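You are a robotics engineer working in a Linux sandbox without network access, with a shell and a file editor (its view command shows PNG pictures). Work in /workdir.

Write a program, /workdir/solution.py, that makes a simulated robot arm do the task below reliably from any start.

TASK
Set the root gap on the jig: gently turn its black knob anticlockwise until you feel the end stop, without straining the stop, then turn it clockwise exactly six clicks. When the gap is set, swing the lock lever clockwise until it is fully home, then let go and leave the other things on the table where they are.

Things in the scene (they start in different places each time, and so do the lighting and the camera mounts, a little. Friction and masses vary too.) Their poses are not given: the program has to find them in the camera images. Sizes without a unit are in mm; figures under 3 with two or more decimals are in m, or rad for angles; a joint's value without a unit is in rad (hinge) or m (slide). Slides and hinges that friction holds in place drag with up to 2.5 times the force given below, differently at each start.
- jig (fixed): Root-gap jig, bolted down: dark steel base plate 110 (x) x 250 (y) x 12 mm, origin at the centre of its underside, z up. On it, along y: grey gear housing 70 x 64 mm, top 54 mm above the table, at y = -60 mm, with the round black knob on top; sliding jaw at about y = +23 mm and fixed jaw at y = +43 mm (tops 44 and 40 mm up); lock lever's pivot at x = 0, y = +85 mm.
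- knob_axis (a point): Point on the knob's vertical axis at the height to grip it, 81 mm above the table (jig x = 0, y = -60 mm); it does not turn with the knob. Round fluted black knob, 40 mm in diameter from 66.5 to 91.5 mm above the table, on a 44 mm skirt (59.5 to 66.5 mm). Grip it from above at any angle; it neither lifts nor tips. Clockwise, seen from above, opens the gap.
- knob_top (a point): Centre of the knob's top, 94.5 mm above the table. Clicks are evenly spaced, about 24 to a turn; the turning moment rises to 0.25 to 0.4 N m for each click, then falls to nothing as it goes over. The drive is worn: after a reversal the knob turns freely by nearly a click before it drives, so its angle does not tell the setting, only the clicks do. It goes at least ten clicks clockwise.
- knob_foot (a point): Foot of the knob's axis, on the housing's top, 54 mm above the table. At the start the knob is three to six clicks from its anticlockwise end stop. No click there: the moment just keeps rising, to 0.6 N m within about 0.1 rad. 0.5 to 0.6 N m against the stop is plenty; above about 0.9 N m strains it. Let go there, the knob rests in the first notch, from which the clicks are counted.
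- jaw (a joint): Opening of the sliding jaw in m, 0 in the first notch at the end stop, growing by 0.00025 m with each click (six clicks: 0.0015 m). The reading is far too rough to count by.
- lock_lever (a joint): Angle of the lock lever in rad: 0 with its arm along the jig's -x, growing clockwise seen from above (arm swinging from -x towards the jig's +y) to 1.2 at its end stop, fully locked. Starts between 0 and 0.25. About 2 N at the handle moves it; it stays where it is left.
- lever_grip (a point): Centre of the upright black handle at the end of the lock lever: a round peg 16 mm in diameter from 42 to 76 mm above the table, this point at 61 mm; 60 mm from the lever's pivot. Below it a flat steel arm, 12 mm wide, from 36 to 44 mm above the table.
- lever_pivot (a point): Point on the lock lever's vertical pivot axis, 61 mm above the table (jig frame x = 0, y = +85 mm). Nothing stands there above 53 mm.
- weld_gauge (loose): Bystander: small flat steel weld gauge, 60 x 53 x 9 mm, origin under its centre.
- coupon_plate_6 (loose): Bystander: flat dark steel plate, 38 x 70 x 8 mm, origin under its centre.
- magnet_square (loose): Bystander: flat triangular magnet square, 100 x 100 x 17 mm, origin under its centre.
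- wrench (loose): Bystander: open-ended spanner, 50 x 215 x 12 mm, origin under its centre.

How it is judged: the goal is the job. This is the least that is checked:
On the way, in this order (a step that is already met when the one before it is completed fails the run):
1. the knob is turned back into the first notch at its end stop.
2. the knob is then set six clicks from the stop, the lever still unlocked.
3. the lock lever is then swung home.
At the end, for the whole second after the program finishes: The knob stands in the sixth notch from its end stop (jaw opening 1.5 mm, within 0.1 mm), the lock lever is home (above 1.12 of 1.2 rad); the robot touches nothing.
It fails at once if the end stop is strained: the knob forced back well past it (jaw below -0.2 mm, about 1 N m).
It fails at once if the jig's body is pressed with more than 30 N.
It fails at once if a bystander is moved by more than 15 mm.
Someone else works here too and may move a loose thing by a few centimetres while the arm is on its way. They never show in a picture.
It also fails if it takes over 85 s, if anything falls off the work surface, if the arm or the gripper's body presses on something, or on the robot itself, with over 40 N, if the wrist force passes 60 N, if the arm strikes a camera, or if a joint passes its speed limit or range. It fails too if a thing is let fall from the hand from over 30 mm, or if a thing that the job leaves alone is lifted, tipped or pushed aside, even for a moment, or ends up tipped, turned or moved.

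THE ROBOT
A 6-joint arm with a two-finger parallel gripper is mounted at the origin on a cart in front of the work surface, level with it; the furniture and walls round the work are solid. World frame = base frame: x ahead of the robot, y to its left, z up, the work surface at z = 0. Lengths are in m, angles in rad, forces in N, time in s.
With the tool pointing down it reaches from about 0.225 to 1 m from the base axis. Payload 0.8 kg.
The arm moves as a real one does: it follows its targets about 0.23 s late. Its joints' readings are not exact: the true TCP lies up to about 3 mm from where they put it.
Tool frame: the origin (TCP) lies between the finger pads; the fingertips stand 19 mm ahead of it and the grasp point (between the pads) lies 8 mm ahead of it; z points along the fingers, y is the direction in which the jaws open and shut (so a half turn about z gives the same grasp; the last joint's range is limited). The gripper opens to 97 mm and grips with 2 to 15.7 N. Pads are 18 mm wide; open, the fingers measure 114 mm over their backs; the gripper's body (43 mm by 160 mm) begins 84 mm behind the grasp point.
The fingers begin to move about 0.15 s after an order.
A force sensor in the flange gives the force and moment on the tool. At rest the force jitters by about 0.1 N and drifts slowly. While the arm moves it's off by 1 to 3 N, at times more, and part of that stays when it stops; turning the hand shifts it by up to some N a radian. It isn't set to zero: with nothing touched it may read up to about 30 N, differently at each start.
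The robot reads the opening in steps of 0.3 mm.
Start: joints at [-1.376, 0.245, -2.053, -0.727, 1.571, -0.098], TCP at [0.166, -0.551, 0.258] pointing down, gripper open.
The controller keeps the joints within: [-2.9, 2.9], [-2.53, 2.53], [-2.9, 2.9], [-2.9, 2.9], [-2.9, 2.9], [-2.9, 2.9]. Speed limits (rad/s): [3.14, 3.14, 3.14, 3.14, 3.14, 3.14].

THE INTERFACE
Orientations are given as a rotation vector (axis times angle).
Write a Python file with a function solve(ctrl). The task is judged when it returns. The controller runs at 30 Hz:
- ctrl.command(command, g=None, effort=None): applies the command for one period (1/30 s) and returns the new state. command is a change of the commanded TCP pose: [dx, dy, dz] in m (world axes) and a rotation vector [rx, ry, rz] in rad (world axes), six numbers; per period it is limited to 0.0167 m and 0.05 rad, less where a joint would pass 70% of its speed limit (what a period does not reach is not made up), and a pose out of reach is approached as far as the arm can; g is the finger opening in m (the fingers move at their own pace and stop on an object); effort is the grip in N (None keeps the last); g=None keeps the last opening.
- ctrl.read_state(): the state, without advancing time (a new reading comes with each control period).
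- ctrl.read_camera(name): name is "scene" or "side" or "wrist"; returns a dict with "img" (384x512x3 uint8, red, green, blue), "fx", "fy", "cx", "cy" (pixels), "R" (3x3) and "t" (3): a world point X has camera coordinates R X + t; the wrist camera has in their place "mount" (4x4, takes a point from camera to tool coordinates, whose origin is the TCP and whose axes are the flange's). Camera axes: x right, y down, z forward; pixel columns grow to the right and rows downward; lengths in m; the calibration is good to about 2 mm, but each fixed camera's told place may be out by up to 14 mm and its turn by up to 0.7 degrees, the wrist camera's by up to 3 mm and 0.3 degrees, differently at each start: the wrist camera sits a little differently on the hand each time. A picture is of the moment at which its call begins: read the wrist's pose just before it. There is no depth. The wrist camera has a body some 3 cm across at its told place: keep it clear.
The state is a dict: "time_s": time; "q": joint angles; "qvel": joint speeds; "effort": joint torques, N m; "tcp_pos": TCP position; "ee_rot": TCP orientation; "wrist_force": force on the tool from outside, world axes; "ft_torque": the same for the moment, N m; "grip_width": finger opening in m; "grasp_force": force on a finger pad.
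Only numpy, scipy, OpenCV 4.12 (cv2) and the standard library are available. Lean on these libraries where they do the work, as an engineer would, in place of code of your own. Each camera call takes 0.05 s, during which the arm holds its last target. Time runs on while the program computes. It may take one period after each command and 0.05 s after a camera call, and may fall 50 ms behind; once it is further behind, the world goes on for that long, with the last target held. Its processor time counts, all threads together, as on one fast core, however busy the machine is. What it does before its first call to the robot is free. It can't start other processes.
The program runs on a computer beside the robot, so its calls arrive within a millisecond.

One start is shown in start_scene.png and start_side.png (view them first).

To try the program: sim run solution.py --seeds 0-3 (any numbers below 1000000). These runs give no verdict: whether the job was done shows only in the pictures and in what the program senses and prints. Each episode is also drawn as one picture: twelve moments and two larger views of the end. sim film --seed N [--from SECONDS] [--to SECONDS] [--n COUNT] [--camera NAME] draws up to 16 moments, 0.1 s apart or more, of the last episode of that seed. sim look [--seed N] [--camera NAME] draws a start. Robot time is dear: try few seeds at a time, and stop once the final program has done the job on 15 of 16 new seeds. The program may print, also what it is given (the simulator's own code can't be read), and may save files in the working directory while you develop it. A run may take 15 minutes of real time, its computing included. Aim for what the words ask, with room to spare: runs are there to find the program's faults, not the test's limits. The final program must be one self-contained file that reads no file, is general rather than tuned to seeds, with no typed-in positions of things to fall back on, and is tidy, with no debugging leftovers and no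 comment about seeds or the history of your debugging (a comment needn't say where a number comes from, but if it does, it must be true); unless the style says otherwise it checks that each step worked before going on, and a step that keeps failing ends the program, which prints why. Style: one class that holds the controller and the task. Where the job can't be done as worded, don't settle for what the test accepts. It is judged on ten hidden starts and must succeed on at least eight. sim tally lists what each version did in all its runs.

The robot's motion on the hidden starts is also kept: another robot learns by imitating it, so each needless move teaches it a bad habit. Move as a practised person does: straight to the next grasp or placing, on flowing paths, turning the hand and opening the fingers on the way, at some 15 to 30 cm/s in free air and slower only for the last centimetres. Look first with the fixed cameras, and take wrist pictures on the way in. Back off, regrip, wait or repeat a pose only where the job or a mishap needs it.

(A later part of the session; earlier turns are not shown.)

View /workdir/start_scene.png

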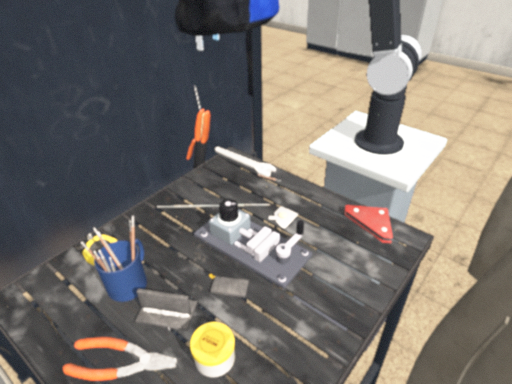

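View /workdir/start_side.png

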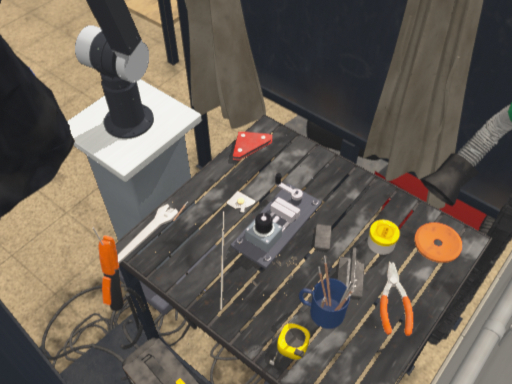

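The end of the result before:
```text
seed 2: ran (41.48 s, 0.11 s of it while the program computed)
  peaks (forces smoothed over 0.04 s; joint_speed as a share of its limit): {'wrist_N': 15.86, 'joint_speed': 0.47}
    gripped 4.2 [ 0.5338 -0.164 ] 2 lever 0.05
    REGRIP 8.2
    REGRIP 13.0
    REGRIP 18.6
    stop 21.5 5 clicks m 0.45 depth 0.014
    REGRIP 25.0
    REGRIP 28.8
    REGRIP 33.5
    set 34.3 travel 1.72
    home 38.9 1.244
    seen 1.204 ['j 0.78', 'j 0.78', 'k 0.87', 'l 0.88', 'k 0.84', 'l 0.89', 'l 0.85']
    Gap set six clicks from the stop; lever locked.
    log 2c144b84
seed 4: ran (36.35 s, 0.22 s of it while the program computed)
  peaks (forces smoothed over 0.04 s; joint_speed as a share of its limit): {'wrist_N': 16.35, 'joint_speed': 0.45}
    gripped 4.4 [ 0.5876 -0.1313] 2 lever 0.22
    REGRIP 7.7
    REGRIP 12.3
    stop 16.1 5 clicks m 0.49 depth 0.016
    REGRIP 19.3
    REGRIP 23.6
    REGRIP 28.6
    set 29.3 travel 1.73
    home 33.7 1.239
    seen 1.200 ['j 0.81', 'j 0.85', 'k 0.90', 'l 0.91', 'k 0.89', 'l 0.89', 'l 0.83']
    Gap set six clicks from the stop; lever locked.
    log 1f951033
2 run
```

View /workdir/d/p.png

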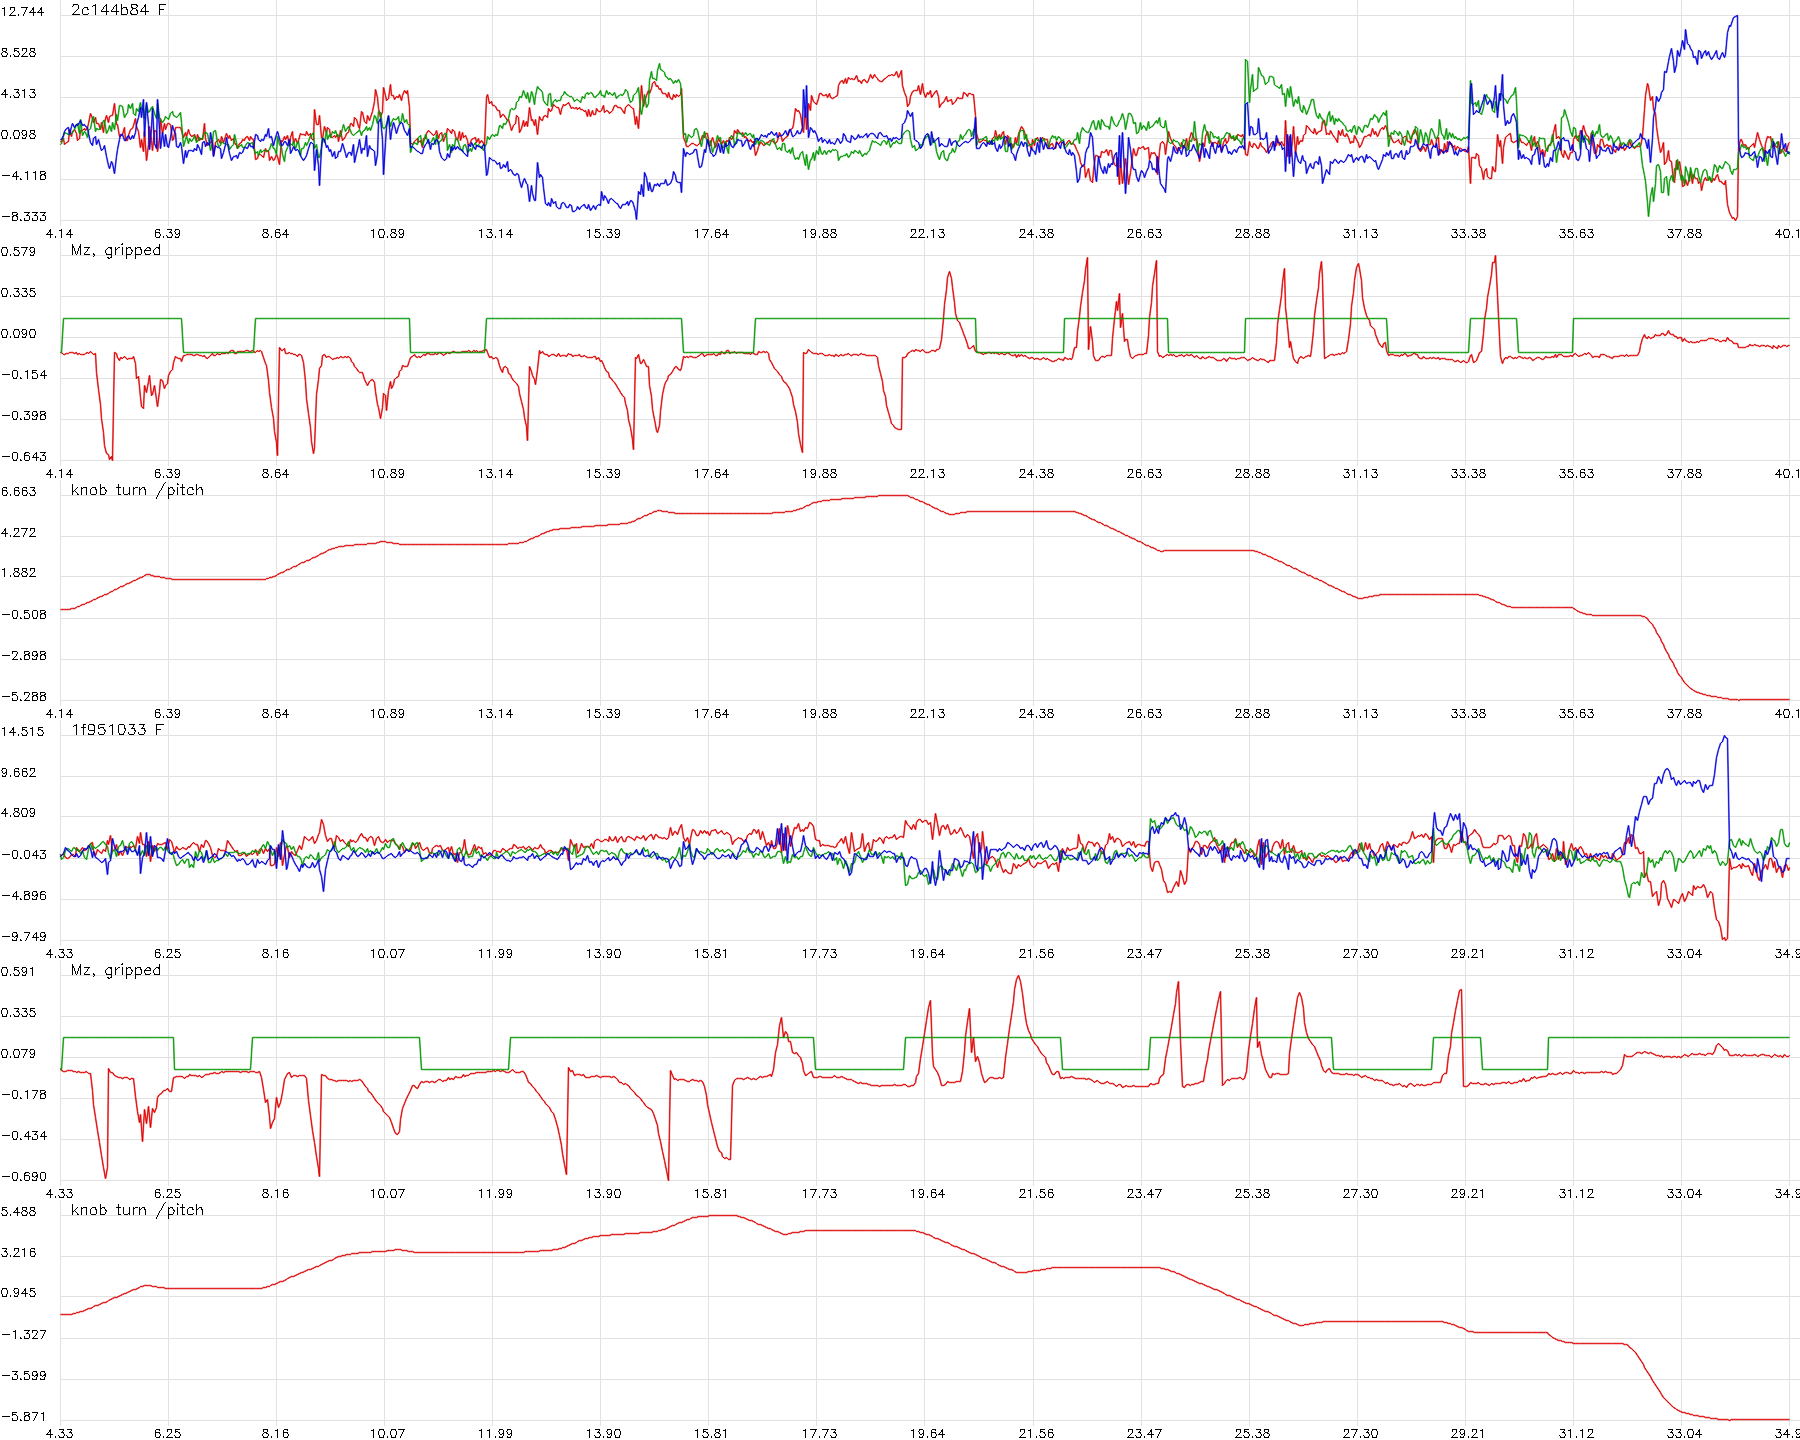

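```bash
cd /workdir; python3 - <<'E'
from u import *
import glob
log,pics=pickle.load(open('d/2c144b84.pkl','rb'));g=lambda k:np.array([l[k] for l in log]);t=g('time_s');m=(t>15.3)&(t<16.8)
q=-g('q')[:,5];print(np.c_[t,q-q[m][0],-g('effort')[:,5]-.24,g('grasp_force'),g('grip_width')*1e3,g('wrist_force')-g('wrist_force')[m][0]][m].round(3))
E
```

```text
[[15.308  0.     0.014 15.664 39.762  0.     0.     0.   ]
 [15.342  0.002  0.013 15.667 39.762 -0.275  0.187  0.147]
 [15.375  0.004  0.043 15.665 39.762 -0.302  0.501  0.077]
 [15.408  0.006  0.029 15.665 39.762 -0.182  0.063  1.491]
 [15.442  0.008  0.053 15.656 39.762  0.351 -0.002  0.573]
 [15.475  0.009  0.057 15.663 39.762 -0.381 -0.169  1.135]
 [15.508  0.011  0.08  15.666 39.762 -0.208  0.537  0.762]
 [15.542  0.013  0.1   15.662 39.762 -0.294  0.093  0.328]
 [15.575  0.015  0.113 15.659 39.762 -0.481  0.344  0.662]
 [15.608  0.017  0.128 15.663 39.762 -0.239  0.163  0.812]
 [15.642  0.019  0.143 15.662 39.762 -0.137  0.005  0.703]
 [15.675  0.021  0.157 15.66  39.762  0.332  0.386  0.441]
 [15.708  0.023  0.173 15.661 39.762  0.309 -0.253  0.265]
 [15.742  0.024  0.207 15.663 39.762  0.101 -0.057  0.29 ]
 [15.775  0.026  0.187 15.662 39.762  0.139  0.002 -0.089]
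 [15.808  0.028  0.215 15.662 39.762  0.109  0.127 -0.256]
 [15.842  0.03   0.232 15.661 39.762 -0.213  0.017  0.184]
 [15.875  0.032  0.263 15.66  39.762 -0.522  0.29   0.156]
 [15.908  0.036  0.295 15.66  39.762  0.177  0.688  0.207]
 [15.942  0.041  0.326 15.659 39.762  0.363  0.449  0.47 ]
 [15.975  0.047  0.382 15.659 39.762  0.453 -0.037  0.116]
 [16.008  0.054  0.445 15.658 39.762  0.183 -0.638  0.635]
 [16.042  0.062  0.52  15.658 39.762 -0.013 -0.494  0.523]
 [16.075  0.07   0.579 15.657 39.762  0.058  0.055  0.136]
 [16.108  0.085 -0.004 15.66  39.762 -1.587  0.255 -0.507]
 [16.142  0.095  0.003 15.655 39.762 -0.802  0.35  -1.316]
 [16.175  0.105  0.007 15.665 39.762 -2.024  0.807  1.523]
 [16.208  0.117  0.06   2.312 40.608  0.943 -1.413  1.251]
 [16.242  0.127  0.061  2.375 40.608  2.393 -1.907  2.245]
 [16.275  0.139  0.046  2.463 40.326  0.202 -0.706  1.013]
 [16.308  0.15   0.055  2.571 40.326  0.724  0.174  3.481]
 [16.342  0.162  0.062  2.431 40.326  1.317 -1.183  2.925]
 [16.375  0.173  0.08   2.508 40.326  1.866 -0.815  1.629]
 [16.408  0.184  0.191 15.653 39.48   1.598  1.598  2.403]
 [16.442  0.194  0.283 15.647 39.48   2.048  2.542  1.542]
 [16.475  0.205  0.335 15.645 39.48   2.626  1.793  1.489]
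 [16.508  0.215  0.414 15.644 39.48   2.753  1.738  2.201]
 [16.542  0.224  0.468 15.643 39.48   2.305  1.593  2.157]
 [16.575  0.231  0.463 15.642 39.48   2.349  2.558  2.307]
 [16.608  0.232  0.216 15.644 39.48   1.945  3.301  2.04 ]
 [16.642  0.23  -0.17  15.645 39.48   2.056  2.693  2.294]
 [16.675  0.225 -0.273 15.648 39.48   1.523  2.595  2.376]
 [16.708  0.22  -0.3   15.65  39.48   1.613  2.383  2.302]
 [16.742  0.216 -0.326 15.651 39.48   1.596  1.944  2.744]
 [16.775  0.212 -0.34  15.651 39.48   1.193  1.919  2.122]]
```

```bash
cd /workdir; python3 - <<'E'
s=open('solution.py').read()
def rep(a,b):
    global s
    assert a in s,a
    s=s.replace(a,b)
rep('''        self.effort = SLACK_GRIP if 3 <= self.free_periods < 9 else FIRM_GRIP
''','''        self.effort = SLACK_GRIP if 0 < self.past_click < 0.055 else FIRM_GRIP
''')
rep("        self.free_periods = 0 if self.moment > LOADED_MOMENT else self.free_periods + 1\n","")
rep("        self.free_periods = 0\n","")
rep('''    @property
    def stiffness_excess''','''    @property
    def past_click(self):
        """Travel since the latest click must have gone over; the moment may dip before that."""
        return min(self.depth - 0.155, self.free_run - 0.055)

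    @property
    def stiffness_excess''')
rep('if self.free_run > 0.05 and self.depth > 0.75 * PITCH:','if self.free_run > 0.08 and self.depth > 0.75 * PITCH:')
rep('while self.contacts < CLICKS or self.free_run < 0.05 or self.depth < 0.16:','while self.contacts < CLICKS or self.past_click < 0.015:')
rep('''                travel = min(travel, max(self.onset + 0.19, self.furthest_loaded + 0.08))''','''                travel = min(travel, max(self.onset + 0.2, self.furthest_loaded + 0.1))''')
rep('0.060, 1.2, 1.15','0.060, 1.2, 1.14')
rep('''        self.turn_to_stop()
        self.turn_clicks()
''','''        self.turn_to_stop()
        print(f"End stop felt after {self.contacts - 1} clicks, at {self.moment:.2f} N m.")
        self.turn_clicks()
        print(f"Turned {self.contacts} clicks clockwise ({self.travel:.2f} rad).")
''')
rep('print("Gap set six clicks from the stop; lever locked.")','print(f"Lever home, seen at {self.lever_angle:.2f} rad.")')
rep('''        self.regrips.append(self.travel)
''','''        print("The grip on the knob is failing: taking a fresh one.")
        self.regrips.append(self.travel)
''')
open('solution.py','w').write(s)
E
sed -n '/^class RootGapTask/,$p' solution.py; awk 'length>104' solution.py; sim run solution.py --seeds 100-105 | grep -v -e drawn -e printed
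```

```text
class RootGapTask:
    """The controller and the job. A step whose check fails raises RuntimeError."""

    def __init__(self, ctrl):
        self.ctrl = ctrl
        self.state = ctrl.read_state()
        self.yaw = bearing(self.hand[:, 0])
        self.target = np.r_[self.state["tcp_pos"], self.yaw]
        self.opening = self.effort = None
        self.mount_errors = []
        self.knob = self.pivot = self.lever_heading = None
        self.knob_seen = self.lever_seen = False
        self.sure_clicks = FEWEST_TO_STOP  # Known to lie between the knob and its stop.
        self.moment_zero = self.lift_zero = 0.0  # The wrist sensor's readings with no load.
        self.gripped_at = None
        self.begin_turn(ANTICLOCKWISE)

    def run(self):
        try:
            self.attempt(self.find_jig)
            self.attempt(self.grip_knob, self.back_away)
            self.attempt(self.set_gap)
            self.attempt(self.lock_lever, self.back_away)
            print(f"Lever home, seen at {self.lever_angle:.2f} rad.")
        except RuntimeError as failure:
            print(f"Gave up: {failure}")
            self.back_away()

    def attempt(self, step, recover=None):
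        """Do a step, and once more if it fails."""
        try:
            step()
        except RuntimeError as failure:
            print(f"Trying again: {failure}")
            if recover:
                recover()
            step()

    # Moving

    @property
    def hand(self):
        return Rotation.from_rotvec(self.state["ee_rot"]).as_matrix()

    def step(self, pose):
        """One period towards this pose, within the controller's limits."""
        change = pose - self.target
        change /= max(1.0, np.linalg.norm(change[:3]) / 0.016, abs(change[3]) / 0.048)
        self.target = self.target + change
        self.state = self.ctrl.command([*change[:3], 0.0, 0.0, change[3]], self.opening, self.effort)
        self.yaw += wrap(bearing(self.hand[:, 0]) - self.yaw)

    def hold(self, seconds):
        for _ in range(round(seconds / DT)):
            self.step(self.target)

    def glide(self, points, goal=None, actions=()):
        """Follow a Bezier curve through free air.

        actions holds (distance still to go, action) pairs, furthest first. An action may
        change goal(), towards which the rest of the curve is then eased.
        """
        curve = BPoly(np.array([self.target, *points])[:, None], [0, 1])(np.linspace(0, 1, 200))
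        strides = np.diff(curve, axis=0)
        lengths = np.maximum(np.linalg.norm(strides[:, :3], axis=1), 0.21 * np.abs(strides[:, 3]))
        along = np.r_[0, np.cumsum(lengths)]  # Where the hand turns much, its turning sets the pace.
        actions, shift, done, speed = list(actions), np.zeros(4), 0.0, 0.0
        unloaded = self.state["wrist_force"][2]
        while done < along[-1]:
            speed = min(speed + 0.7 * DT, 0.28, np.sqrt(0.5 * (along[-1] - done)) + 0.005)
            done += speed * DT
            if goal:
                shift += 0.2 * (goal() - curve[-1] - shift)
            self.step(np.array([np.interp(done, along, axis) for axis in curve.T]) + shift)
            if points[-1][2] < self.target[2] and self.state["wrist_force"][2] - unloaded > 12:
                self.step(np.r_[self.state["tcp_pos"], self.yaw])
                raise RuntimeError("the fingers met something on the way down")
            if actions and along[-1] - done < actions[0][0]:
                actions.pop(0)[1]()

    def settle(self):
        for _ in range(20):
            if np.linalg.norm(self.state["tcp_pos"] - self.target[:3]) < 0.002:
                return
            self.step(self.target)

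    def close_on(self, name, width, effort):
        self.opening, self.effort = 0.0, effort
        for _ in range(45):
            self.step(self.target)
            if self.state["grasp_force"] > 0.9 * effort:
                break
        if abs(self.state["grip_width"] - width) > 0.003:
            raise RuntimeError(f"gripped {self.state['grip_width'] * 1000:.0f} mm, not the {name}")

    def release(self):
        clear = min(self.state["grip_width"] + 0.004, 0.09)
        self.opening = min(clear + 0.016, 0.097)
        for _ in range(30):
            self.step(self.target)
            if self.state["grip_width"] >= clear:
                return

    def back_away(self):
        self.release()
        if self.target[2] < 0.18:
            self.glide([self.target + (0.19 - self.target[2]) * UP])
            self.settle()

    # Looking

    def fixed_view(self, name):
        shot = self.ctrl.read_camera(name)
        return make_view(shot, shot["R"], -shot["R"].T @ shot["t"])

    def wrist_view(self, calibrate=False):
        self.state = self.ctrl.read_state()
        shot = self.ctrl.read_camera("wrist")
        if calibrate and (error := mount_error(shot, self.state["grip_width"])) is not None:
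            self.mount_errors.append(error)
        place = shot["mount"][:3, 3] + (np.median(self.mount_errors, 0) if self.mount_errors else 0)
        return make_view(shot, (self.hand @ shot["mount"][:3, :3]).T,
                         self.state["tcp_pos"] + self.hand @ place)

    def find_jig(self):
        """Search the space in front of the robot; either fixed camera may have its view blocked."""
        views = [self.fixed_view(name) for name in ("scene", "side")]
        for view in views:
            _, place, yaw = match(view, jig_shape, np.arange(-np.pi, np.pi, np.pi / 16),
                                  np.array([0.6, 0.0]), 0.35, 0.045, 0.15, 0.007)
            fits = [match(each, jig_shape, yaw + np.linspace(-0.15, 0.15, 7), place,
                          0.045, 0.045, 0.15, 0.003) for each in views]
            clear = [np.r_[place, yaw] for score, place, yaw in fits if score > 0.68]
            if clear:
                *place, yaw = np.mean(clear, 0)
                self.knob, self.pivot = place + turn(yaw) @ KNOB, place + turn(yaw) @ PIVOT
                self.lever_heading = yaw + np.pi - 0.125
                return
        raise RuntimeError("the fixed cameras do not show the jig")

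    def look_at_knob(self, view):
        score, place, _ = match_knob(view, self.knob, 0.006 if self.knob_seen else 0.035)
        if score > 0.65:
            if not self.lever_seen:
                self.pivot = self.pivot + place - self.knob
            self.knob, self.knob_seen = place, True

    def look_at_lever(self, view):
        """Once the lever has been seen, only a clear picture of it may correct its place."""
        reach, spread, least = (0.006, 0.12, 0.8) if self.lever_seen else (0.016, 0.3, 0.6)
        score, pivot, angle = match_lever(view, self.pivot, reach, self.lever_heading, spread)
        if score > least:
            self.pivot, self.lever_heading, self.lever_seen = pivot, angle, True

    # The knob

    def easy_yaw(self, sense):
        """Where to begin a turn so that the jaws lie mostly across the arm, where it yields."""
        return bearing(self.knob) - sense * 0.45

    def grip_knob(self):
        outward = bearing(self.knob)
        yaw = self.easy_yaw(ANTICLOCKWISE)

        def goal():
            # A hair short: the knob can draw the arm on much more easily than push it back.
            return np.r_[self.knob - 0.0006 * heading(outward), KNOB_GRIP_Z + GRASP_AHEAD, yaw]

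        def first_look():
            view = self.wrist_view(calibrate=True)
            self.look_at_knob(view)
            self.look_at_lever(view)

        def last_look():
            self.look_at_knob(self.wrist_view(calibrate=True))
            if not self.knob_seen:
                raise RuntimeError("the wrist camera does not show the knob")

        # On a slanting descent the elbow does not reverse, so its friction leaves no error.
        slant = np.r_[-0.4 * heading(outward), 1.0, 0.0]
        points = [goal() + 0.05 * slant, goal()]
        if np.linalg.norm(self.target[:2] - self.knob) > 0.1:
            # Draw the hand in as it swings round, clear of what hangs and stands beside the table.
            drawn_in = np.r_[0.27 * heading(bearing(self.target)), self.target[2:]]
            inside = np.r_[0.33 * heading(outward - 0.2), self.target[2], yaw]
            points = [drawn_in, inside, goal() + 0.16 * slant, goal() + 0.10 * slant, goal()]
        self.opening = KNOB_DIAMETER + 0.024
        self.glide(points, goal, [(0.11, first_look), (0.02, last_look)])
        self.settle()
        self.close_on_knob()

    def close_on_knob(self):
        self.moment_zero, self.lift_zero = self.state["ft_torque"][2], self.state["wrist_force"][2]
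        self.close_on("knob", KNOB_DIAMETER, FIRM_GRIP)
        self.gripped_at = self.state["tcp_pos"][:2]

    def set_gap(self):
        self.turn_to_stop()
        print(f"End stop felt after {self.contacts - 1} clicks, at {self.moment:.2f} N m.")
        self.turn_clicks()
        print(f"Turned {self.contacts} clicks clockwise ({self.travel:.2f} rad).")

    def begin_turn(self, sense):
        """Start a turn of the knob. Travels are angles from here, positive in this sense."""
        self.sense, self.turn_start = sense, self.target[3]
        self.commanded = self.travel = self.last_free = self.moment = 0.0
        self.deadline = self.state["time_s"] + 17
        self.contacts = 0               # Clicks met so far, or the stop.
        self.onset = -np.inf            # Travel at which the latest of them began to resist.
        self.touch = np.inf             # The same, but in the present grip; infinite until felt.
        self.furthest_loaded = -np.inf
        self.regrips = []               # Travels at which the grip was renewed since then.

    @property
    def depth(self):
        return self.travel - self.onset

    @property
    def free_run(self):
        return self.travel - self.furthest_loaded

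    @property
    def past_click(self):
        """Travel since the latest click must have gone over; the moment may dip before that."""
        return min(self.depth - 0.155, self.free_run - 0.055)

    @property
    def stiffness_excess(self):
        """How much more moment there is than a click could give at this depth."""
        return self.moment - CLICK_STIFFNESS * max(self.travel - self.touch, 0.0)

    @property
    def grip_failing(self):
        """The pads slip on a knob that holds fast, or the hand is forced off its place."""
        pushed = self.travel - max([self.onset, *self.regrips])
        strayed = np.linalg.norm(self.state["tcp_pos"][:2] - self.gripped_at)
        return (self.moment > MOST_MOMENT
                or (self.moment > 0.3 and (pushed > 0.2 or strayed > 0.0025))
                or abs(self.state["wrist_force"][2] - self.lift_zero) > 15)

    def read_moment(self):
        """The moment on the hand about the vertical.

        The sensor's zero drifts as the hand turns. The last joint's torque does not, and while
        that joint moves its friction is known, so it serves to keep the zero.
        """
        reading, speed = self.state["ft_torque"][2], self.state["qvel"][5]
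        if abs(speed) > 0.03:
            by_joint = self.state["effort"][5] - np.sign(speed) * LAST_JOINT_FRICTION
            self.moment_zero += 0.25 * (reading - by_joint - self.moment_zero)
        return reading - self.moment_zero

    def twist(self, commanded):
        """Turn the knob towards this travel for one period and feel it."""
        # Easing the grip briefly in the slack after a click lets the pads shed any side load,
        # which would otherwise build up and leave them too little friction for the next.
        self.effort = SLACK_GRIP if 0 < self.past_click < 0.055 else FIRM_GRIP
        self.step(np.r_[self.target[:3], self.turn_start + self.sense * commanded])
        self.commanded = self.sense * (self.target[3] - self.turn_start)
        self.travel = travel = self.sense * (self.yaw - self.turn_start)
        self.moment = -self.sense * self.read_moment()
        if self.moment < FREE_MOMENT:
            self.last_free = travel
        elif self.moment > LOADED_MOMENT:
            # The moment can dip and return within one click, so a new one must follow a gap.
            if self.free_run > 0.08 and self.depth > 0.75 * PITCH:
                self.contacts, self.onset, self.regrips = self.contacts + 1, self.last_free, []
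                self.touch = self.last_free
            elif self.touch == np.inf:
                self.touch = self.last_free
            self.furthest_loaded = max(self.furthest_loaded, travel)
        if travel - max(self.furthest_loaded, 0.0) > 1.25 * PITCH:
            raise RuntimeError("the knob turns without clicking")
        if self.state["time_s"] > self.deadline:
            raise RuntimeError("turning the knob makes no headway")
        if -self.sense * self.state["q"][5] > 2.7:
            raise RuntimeError("the wrist is at the end of its range")

    def regrip(self):
        """Unload the knob and take a fresh grip, leaving the knob and the count as they are."""
        if len(self.regrips) == 3:
            raise RuntimeError("the grip on the knob keeps failing")
        print("The grip on the knob is failing: taking a fresh one.")
        self.regrips.append(self.travel)
        for _ in range(25):
            if self.moment < LOADED_MOMENT:
                break
            self.twist(self.travel - 0.035)
        self.twist(self.travel)
        self.release()
        change = self.easy_yaw(self.sense) - self.target[3]
        self.glide([self.target + [0.0, 0.0, 0.0, change]])
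        self.hold(0.2)
        self.close_on_knob()
        self.turn_start += change
        self.touch = np.inf
        self.deadline += 4

    def turn_to_stop(self):
        """Turn anticlockwise, creeping up to each place where the end stop may be."""
        self.begin_turn(ANTICLOCKWISE)
        sure, self.sure_clicks = self.sure_clicks, 0
        while self.contacts <= MOST_TO_STOP + 2:
            due = max(self.onset + PITCH - 0.025, self.furthest_loaded + 0.10)
            nearing = self.contacts >= sure and self.commanded > due
            testing = self.contacts > sure and (self.travel < self.touch + 0.018 or self.stiffness_excess > 0.1)
            self.twist(self.commanded + (CREEP_RATE if nearing or testing else TURN_RATE) * DT)
            if self.moment > 0.24 and self.stiffness_excess > 0.16:
                lean = self.travel + (STOP_MOMENT - self.moment) / STOP_STIFFNESS
                for _ in range(7):
                    self.twist(lean)
                if self.moment > 0.32 and self.stiffness_excess > 0.15:
                    return
            elif self.grip_failing:
                if len(self.regrips) >= 2 and self.moment > STOP_MOMENT:
                    return  # No click in three tries: this is the stop too.
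                self.regrip()
        raise RuntimeError("no end stop was felt")

    def turn_clicks(self):
        """Turn clockwise over the clicks and stop in the slack after the last."""
        self.begin_turn(CLOCKWISE)
        while self.contacts < CLICKS or self.past_click < 0.015:
            travel = self.commanded + TURN_RATE * DT
            if self.contacts == CLICKS:
                travel = min(travel, max(self.onset + 0.2, self.furthest_loaded + 0.1))
            self.twist(travel)
            if self.contacts > CLICKS:
                raise RuntimeError("the knob went on into a seventh click")
            if self.grip_failing:
                self.regrip()

    # The lever

    @property
    def lever_angle(self):
        """The lever's angle on the jig, whose y axis runs from the knob to the pivot."""
        return wrap(bearing(self.pivot - self.knob) + np.pi / 2 - self.lever_heading)

    def lock_lever(self):
        self.grip_peg()
        self.swing_home()
        self.release()
        self.glide([self.target + 0.08 * UP])
        self.hold(0.2)
        midway = self.lever_heading + self.lever_angle - LEVER_TRAVEL / 2
        score, pivot, angle = match_lever(self.wrist_view(), self.pivot, 0.006, midway, 0.72)
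        if score < 0.55:
            raise RuntimeError("the wrist camera does not show the lever")
        self.pivot, self.lever_heading = pivot, angle
        if self.lever_angle < LEVER_LOCKED:
            raise RuntimeError(f"the lever stands at {self.lever_angle:.2f} rad, short of home")

    def grip_peg(self):
        # The jaws shut across the arm, the way round that keeps the wrist mid-range in the swing.
        middle = bearing(self.pivot) + LEVER_TRAVEL / 2 - self.lever_angle
        yaw = middle + wrap(self.lever_heading - middle, np.pi)

        def goal():
            peg = self.pivot + LEVER_LENGTH * heading(self.lever_heading)
            return np.r_[peg, PEG_GRIP_Z + GRASP_AHEAD, yaw]

        def narrow_fingers():
            self.opening = PEG_DIAMETER + 0.024

        def last_look():
            self.look_at_lever(self.wrist_view())
            if not self.lever_seen:
                raise RuntimeError("the wrist camera does not show the lever")

        points = [goal() + 0.05 * UP, goal()]
        if self.state["grasp_force"] > 1:
            self.release()
            points = [self.target + 0.045 * UP, self.target + 0.08 * UP, goal() + 0.10 * UP, *points]
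        self.glide(points, goal, [(0.10, narrow_fingers), (0.06, last_look)])
        self.settle()
        self.close_on("lever's handle", PEG_DIAMETER, LIGHT_GRIP)

    def swing_home(self):
        """Carry the handle round its arc, the hand turning with it, until its stop is felt."""
        start, first_heading = self.target, self.lever_heading
        centre = start[:2] - LEVER_LENGTH * heading(first_heading)
        to_home = LEVER_TRAVEL - self.lever_angle
        commanded, rate, forces = 0.0, 0.0, []

        def swing_to(angle):
            peg = centre + LEVER_LENGTH * heading(first_heading - angle)
            self.step(np.r_[peg, start[2], start[3] - angle])

        while commanded < to_home + 0.10:
            rate = min(rate + 5 * DT, 1.4, np.sqrt(4 * max(to_home - 0.05 - commanded, 0)) + 0.13)
            commanded += rate * DT
            swing_to(commanded)
            swung = start[3] - self.yaw
            self.lever_heading = first_heading - swung
            forces.append(self.state["wrist_force"])
            if swung > to_home - 0.03 and len(forces) > 8:
                rise = np.mean(forces[-2:], 0) - np.median(forces[-20:-2], 0)
                if np.linalg.norm(rise) > 3.5:
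                    swing_to(swung)
                    return


def solve(ctrl):
    RootGapTask(ctrl).run()
            testing = self.contacts > sure and (self.travel < self.touch + 0.018 or self.stiffness_excess > 0.1)
seed 100: ran (27.96 s, 0.09 s of it while the program computed)
  peaks (forces smoothed over 0.04 s; joint_speed as a share of its limit): {'wrist_N': 25.84, 'joint_speed': 0.45}
    The grip on the knob is failing: taking a fresh one.
    End stop felt after 6 clicks, at 0.49 N m.
    Turned 6 clicks clockwise (1.67 rad).
    Lever home, seen at 1.21 rad.
seed 101: ran (21.95 s, 0.08 s of it while the program computed)
  peaks (forces smoothed over 0.04 s; joint_speed as a share of its limit): {'wrist_N': 15.39, 'joint_speed': 0.47}
    End stop felt after 4 clicks, at 0.49 N m.
    Turned 6 clicks clockwise (1.74 rad).
    Lever home, seen at 1.18 rad.
seed 102: ran (23.96 s, 0.12 s of it while the program computed)
  peaks (forces smoothed over 0.04 s; joint_speed as a share of its limit): {'wrist_N': 14.74, 'joint_speed': 0.46}
    End stop felt after 5 clicks, at 0.47 N m.
    Turned 6 clicks clockwise (1.75 rad).
    Lever home, seen at 1.19 rad.
seed 103: ran (26.87 s, 0.1 s of it while the program computed)
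  peaks (forces smoothed over 0.04 s; joint_speed as a share of its limit): {'wrist_N': 23.85, 'joint_speed': 0.49}
    End stop felt after 6 clicks, at 0.41 N m.
    The grip on the knob is failing: taking a fresh one.
    Turned 6 clicks clockwise (1.89 rad).
    Lever home, seen at 1.20 rad.
seed 104: ran (21.72 s, 0.05 s of it while the program computed)
  peaks (forces smoothed over 0.04 s; joint_speed as a share of its limit): {'wrist_N': 15.87, 'joint_speed': 0.45}
    End stop felt after 4 clicks, at 0.49 N m.
    Turned 6 clicks clockwise (1.76 rad).
    Lever home, seen at 1.21 rad.
seed 105: ran (21.94 s, 0.14 s of it while the program computed)
  peaks (forces smoothed over 0.04 s; joint_speed as a share of its limit): {'wrist_N': 13.63, 'joint_speed': 0.46}
    End stop felt after 4 clicks, at 0.47 N m.
    Turned 6 clicks clockwise (1.74 rad).
    Lever home, seen at 1.20 rad.
6 run
```

```bash
cd /workdir; cat solution.py dbg.py wrap.py > dev.py; sim run dev.py --seeds 100,103 | tee out.txt | grep -v -e drawn -e printed; sed -i 's/t\[i\]+11/t[i]+14/' c6.py; python3 c6.py $(grep ' log ' out.txt | awk '{print $2}')
```

View /workdir/d/p.png

```text
seed 100: ran (30.64 s, 0.11 s of it while the program computed)
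  peaks (forces smoothed over 0.04 s; joint_speed as a share of its limit): {'wrist_N': 24.2, 'joint_speed': 0.45}
    gripped 4.3 [ 0.5783 -0.1182] 1 lever 0.22
    The grip on the knob is failing: taking a fresh one.
    REGRIP 13.5
    stop 15.4 6 clicks m 0.52 depth 0.017
    End stop felt after 6 clicks, at 0.52 N m.
    The grip on the knob is failing: taking a fresh one.
    REGRIP 21.4
    set 23.7 travel 1.80
    Turned 6 clicks clockwise (1.80 rad).
    home 28.1 1.241
    seen 1.217 ['j 0.82', 'j 0.82', 'k 0.83', 'l 0.91', 'k 0.88', 'l 0.86', 'l 0.83']
    Lever home, seen at 1.22 rad.
    log 6a8d2eff
seed 103: ran (27.27 s, 0.1 s of it while the program computed)
  peaks (forces smoothed over 0.04 s; joint_speed as a share of its limit): {'wrist_N': 25.35, 'joint_speed': 0.49}
    gripped 4.2 [ 0.5738 -0.1756] 2 lever 0.09
    stop 11.4 6 clicks m 0.36 depth 0.019
    End stop felt after 6 clicks, at 0.36 N m.
    The grip on the knob is failing: taking a fresh one.
    REGRIP 14.8
    set 19.4 travel 1.80
    Turned 6 clicks clockwise (1.80 rad).
    home 24.7 1.272
    seen 1.198 ['j 0.82', 'j 0.84', 'k 0.88', 'l 0.92', 'k 0.87', 'l 0.78', 'l 0.75']
    Lever home, seen at 1.20 rad.
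    log 66c3973b
2 run
```

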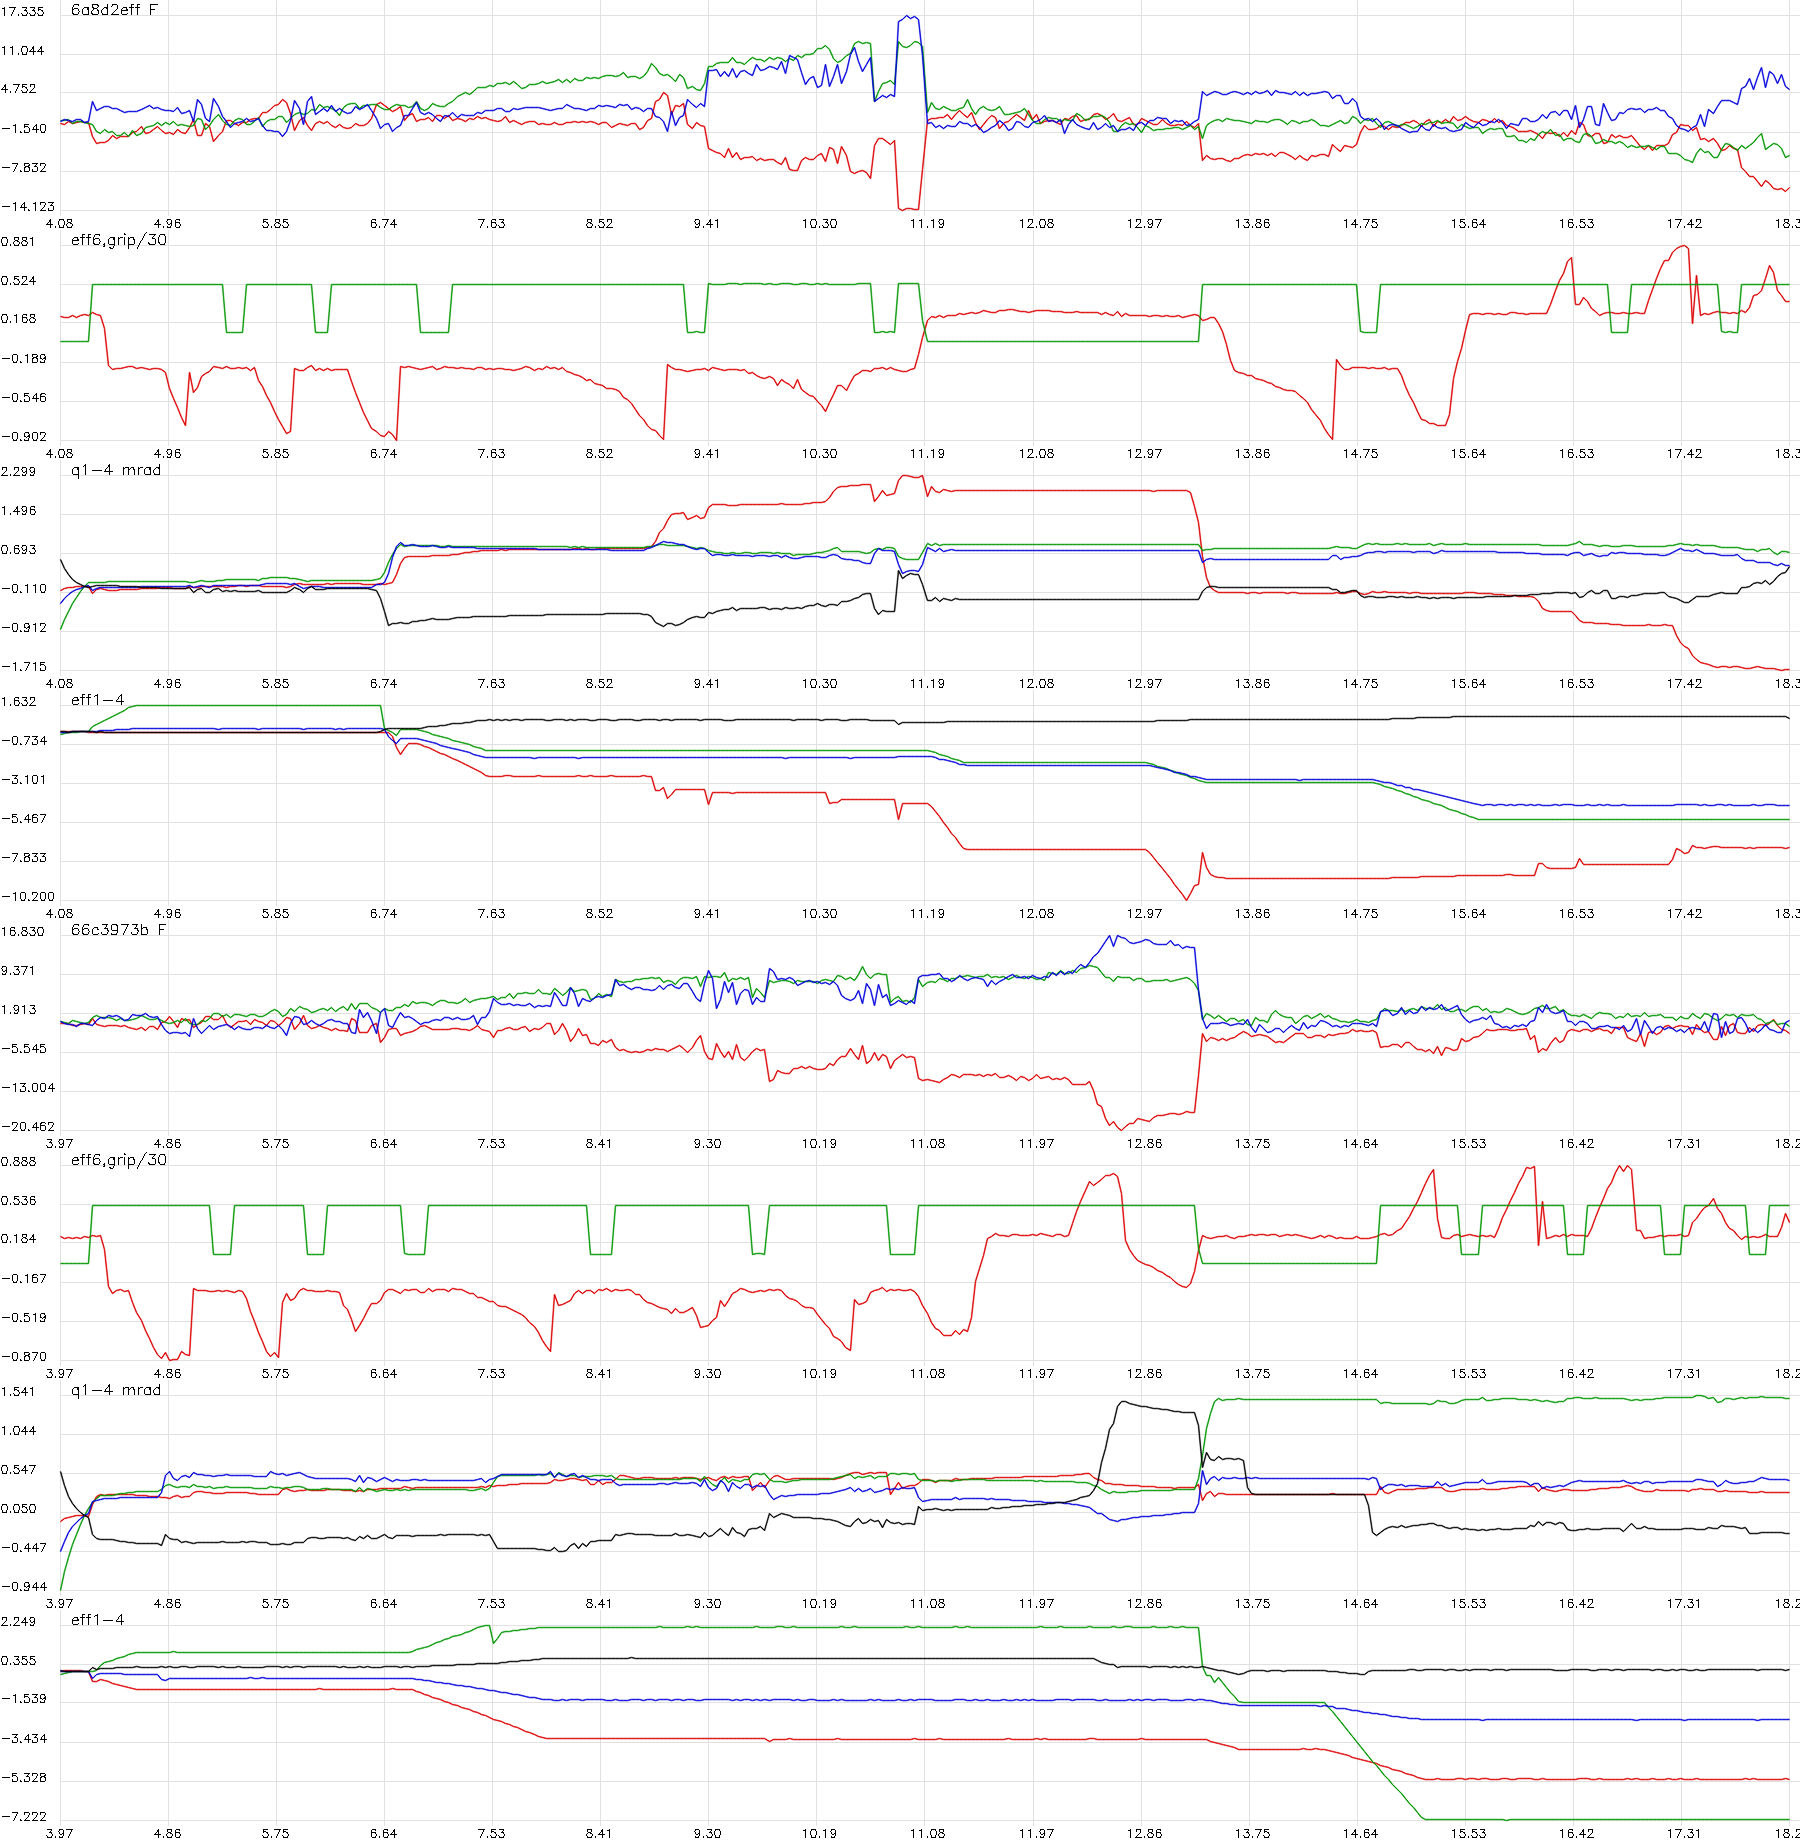

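```bash
cd /workdir; python3 - <<'E'
s=open('solution.py').read()
def rep(a,b):
    global s
    assert a in s,a
    s=s.replace(a,b)
rep('if self.state["grasp_force"] > 1:','if self.opening == 0:  # Still on the knob: rise clear of it first.')
rep('0.0006 * heading','0.001 * heading')
rep('sense * 0.45','sense * 0.6')
rep('''            testing = self.contacts > sure and (self.travel < self.touch + 0.018 or self.stiffness_excess > 0.1)
            self.twist(self.commanded + (CREEP_RATE if nearing or testing else TURN_RATE) * DT)
''','''            in_doubt = self.travel < self.touch + 0.018 or self.stiffness_excess > 0.1
            creep = nearing or (self.contacts > sure and in_doubt)
            self.twist(self.commanded + (CREEP_RATE if creep else TURN_RATE) * DT)
''')
rep('''        self.sure_clicks = FEWEST_TO_STOP  # Known''','''        self.sure_clicks = FEWEST_TO_STOP        # Known''')
rep('''        self.gripped_at = None
''','''        self.gripped_at = None                   # Where the hand stood when it closed on the knob.
''')
open('solution.py','w').write(s)
E
cat solution.py dbg.py wrap.py > dev.py; sim run dev.py --seeds 100,103,2,6 | tee out.txt | grep -v -e drawn -e printed -e End -e Turned -e 'Lever home'; python3 pl2.py $(grep ' log ' out.txt | awk '{print $2}')
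```

View /workdir/d/p.png

```text
seed 100: ran (32.16 s, 0.16 s of it while the program computed)
  peaks (forces smoothed over 0.04 s; joint_speed as a share of its limit): {'wrist_N': 22.64, 'joint_speed': 0.45}
    gripped 4.3 [ 0.579  -0.1189] 1 lever 0.23
    The grip on the knob is failing: taking a fresh one.
    REGRIP 13.3
    stop 15.6 6 clicks m 0.49 depth 0.014
    The grip on the knob is failing: taking a fresh one.
    REGRIP 22.0
    set 25.1 travel 1.89
    home 29.5 1.246
    seen 1.219 ['j 0.82', 'j 0.82', 'k 0.84', 'l 0.91', 'k 0.89', 'l 0.86', 'l 0.83']
    log 6a8d2eff
seed 103: ran (24.57 s, 0.11 s of it while the program computed)
  peaks (forces smoothed over 0.04 s; joint_speed as a share of its limit): {'wrist_N': 16.03, 'joint_speed': 0.49}
    gripped 4.2 [ 0.574  -0.1756] 2 lever 0.10
    stop 11.6 6 clicks m 0.49 depth 0.015
    set 16.9 travel 1.76
    home 22.0 1.273
    seen 1.198 ['j 0.82', 'j 0.84', 'k 0.89', 'l 0.92', 'k 0.85', 'l 0.79', 'l 0.74']
    log 66c3973b
seed 2: ran (22.66 s, 0.12 s of it while the program computed)
  peaks (forces smoothed over 0.04 s; joint_speed as a share of its limit): {'wrist_N': 22.01, 'joint_speed': 0.47}
    gripped 4.2 [ 0.5336 -0.164 ] 2 lever 0.08
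    stop 10.4 5 clicks m 0.41 depth 0.021
    set 15.5 travel 1.70
    home 20.1 1.237
    seen 1.204 ['j 0.78', 'j 0.78', 'k 0.87', 'l 0.89', 'k 0.79', 'l 0.81', 'l 0.85']
    log 2c144b84
seed 6: ran (20.76 s, 0.09 s of it while the program computed)
  peaks (forces smoothed over 0.04 s; joint_speed as a share of its limit): {'wrist_N': 15.15, 'joint_speed': 0.46}
    gripped 4.4 [ 0.603  -0.1373] 2 lever 0.27
    stop 8.2 3 clicks m 0.49 depth 0.016
    set 13.4 travel 1.73
    home 18.2 1.246
    seen 1.173 ['j 0.82', 'j 0.87', 'k 0.89', 'l 0.93', 'k 0.90', 'l 0.90', 'l 0.93']
    log bad42d23
4 run
```

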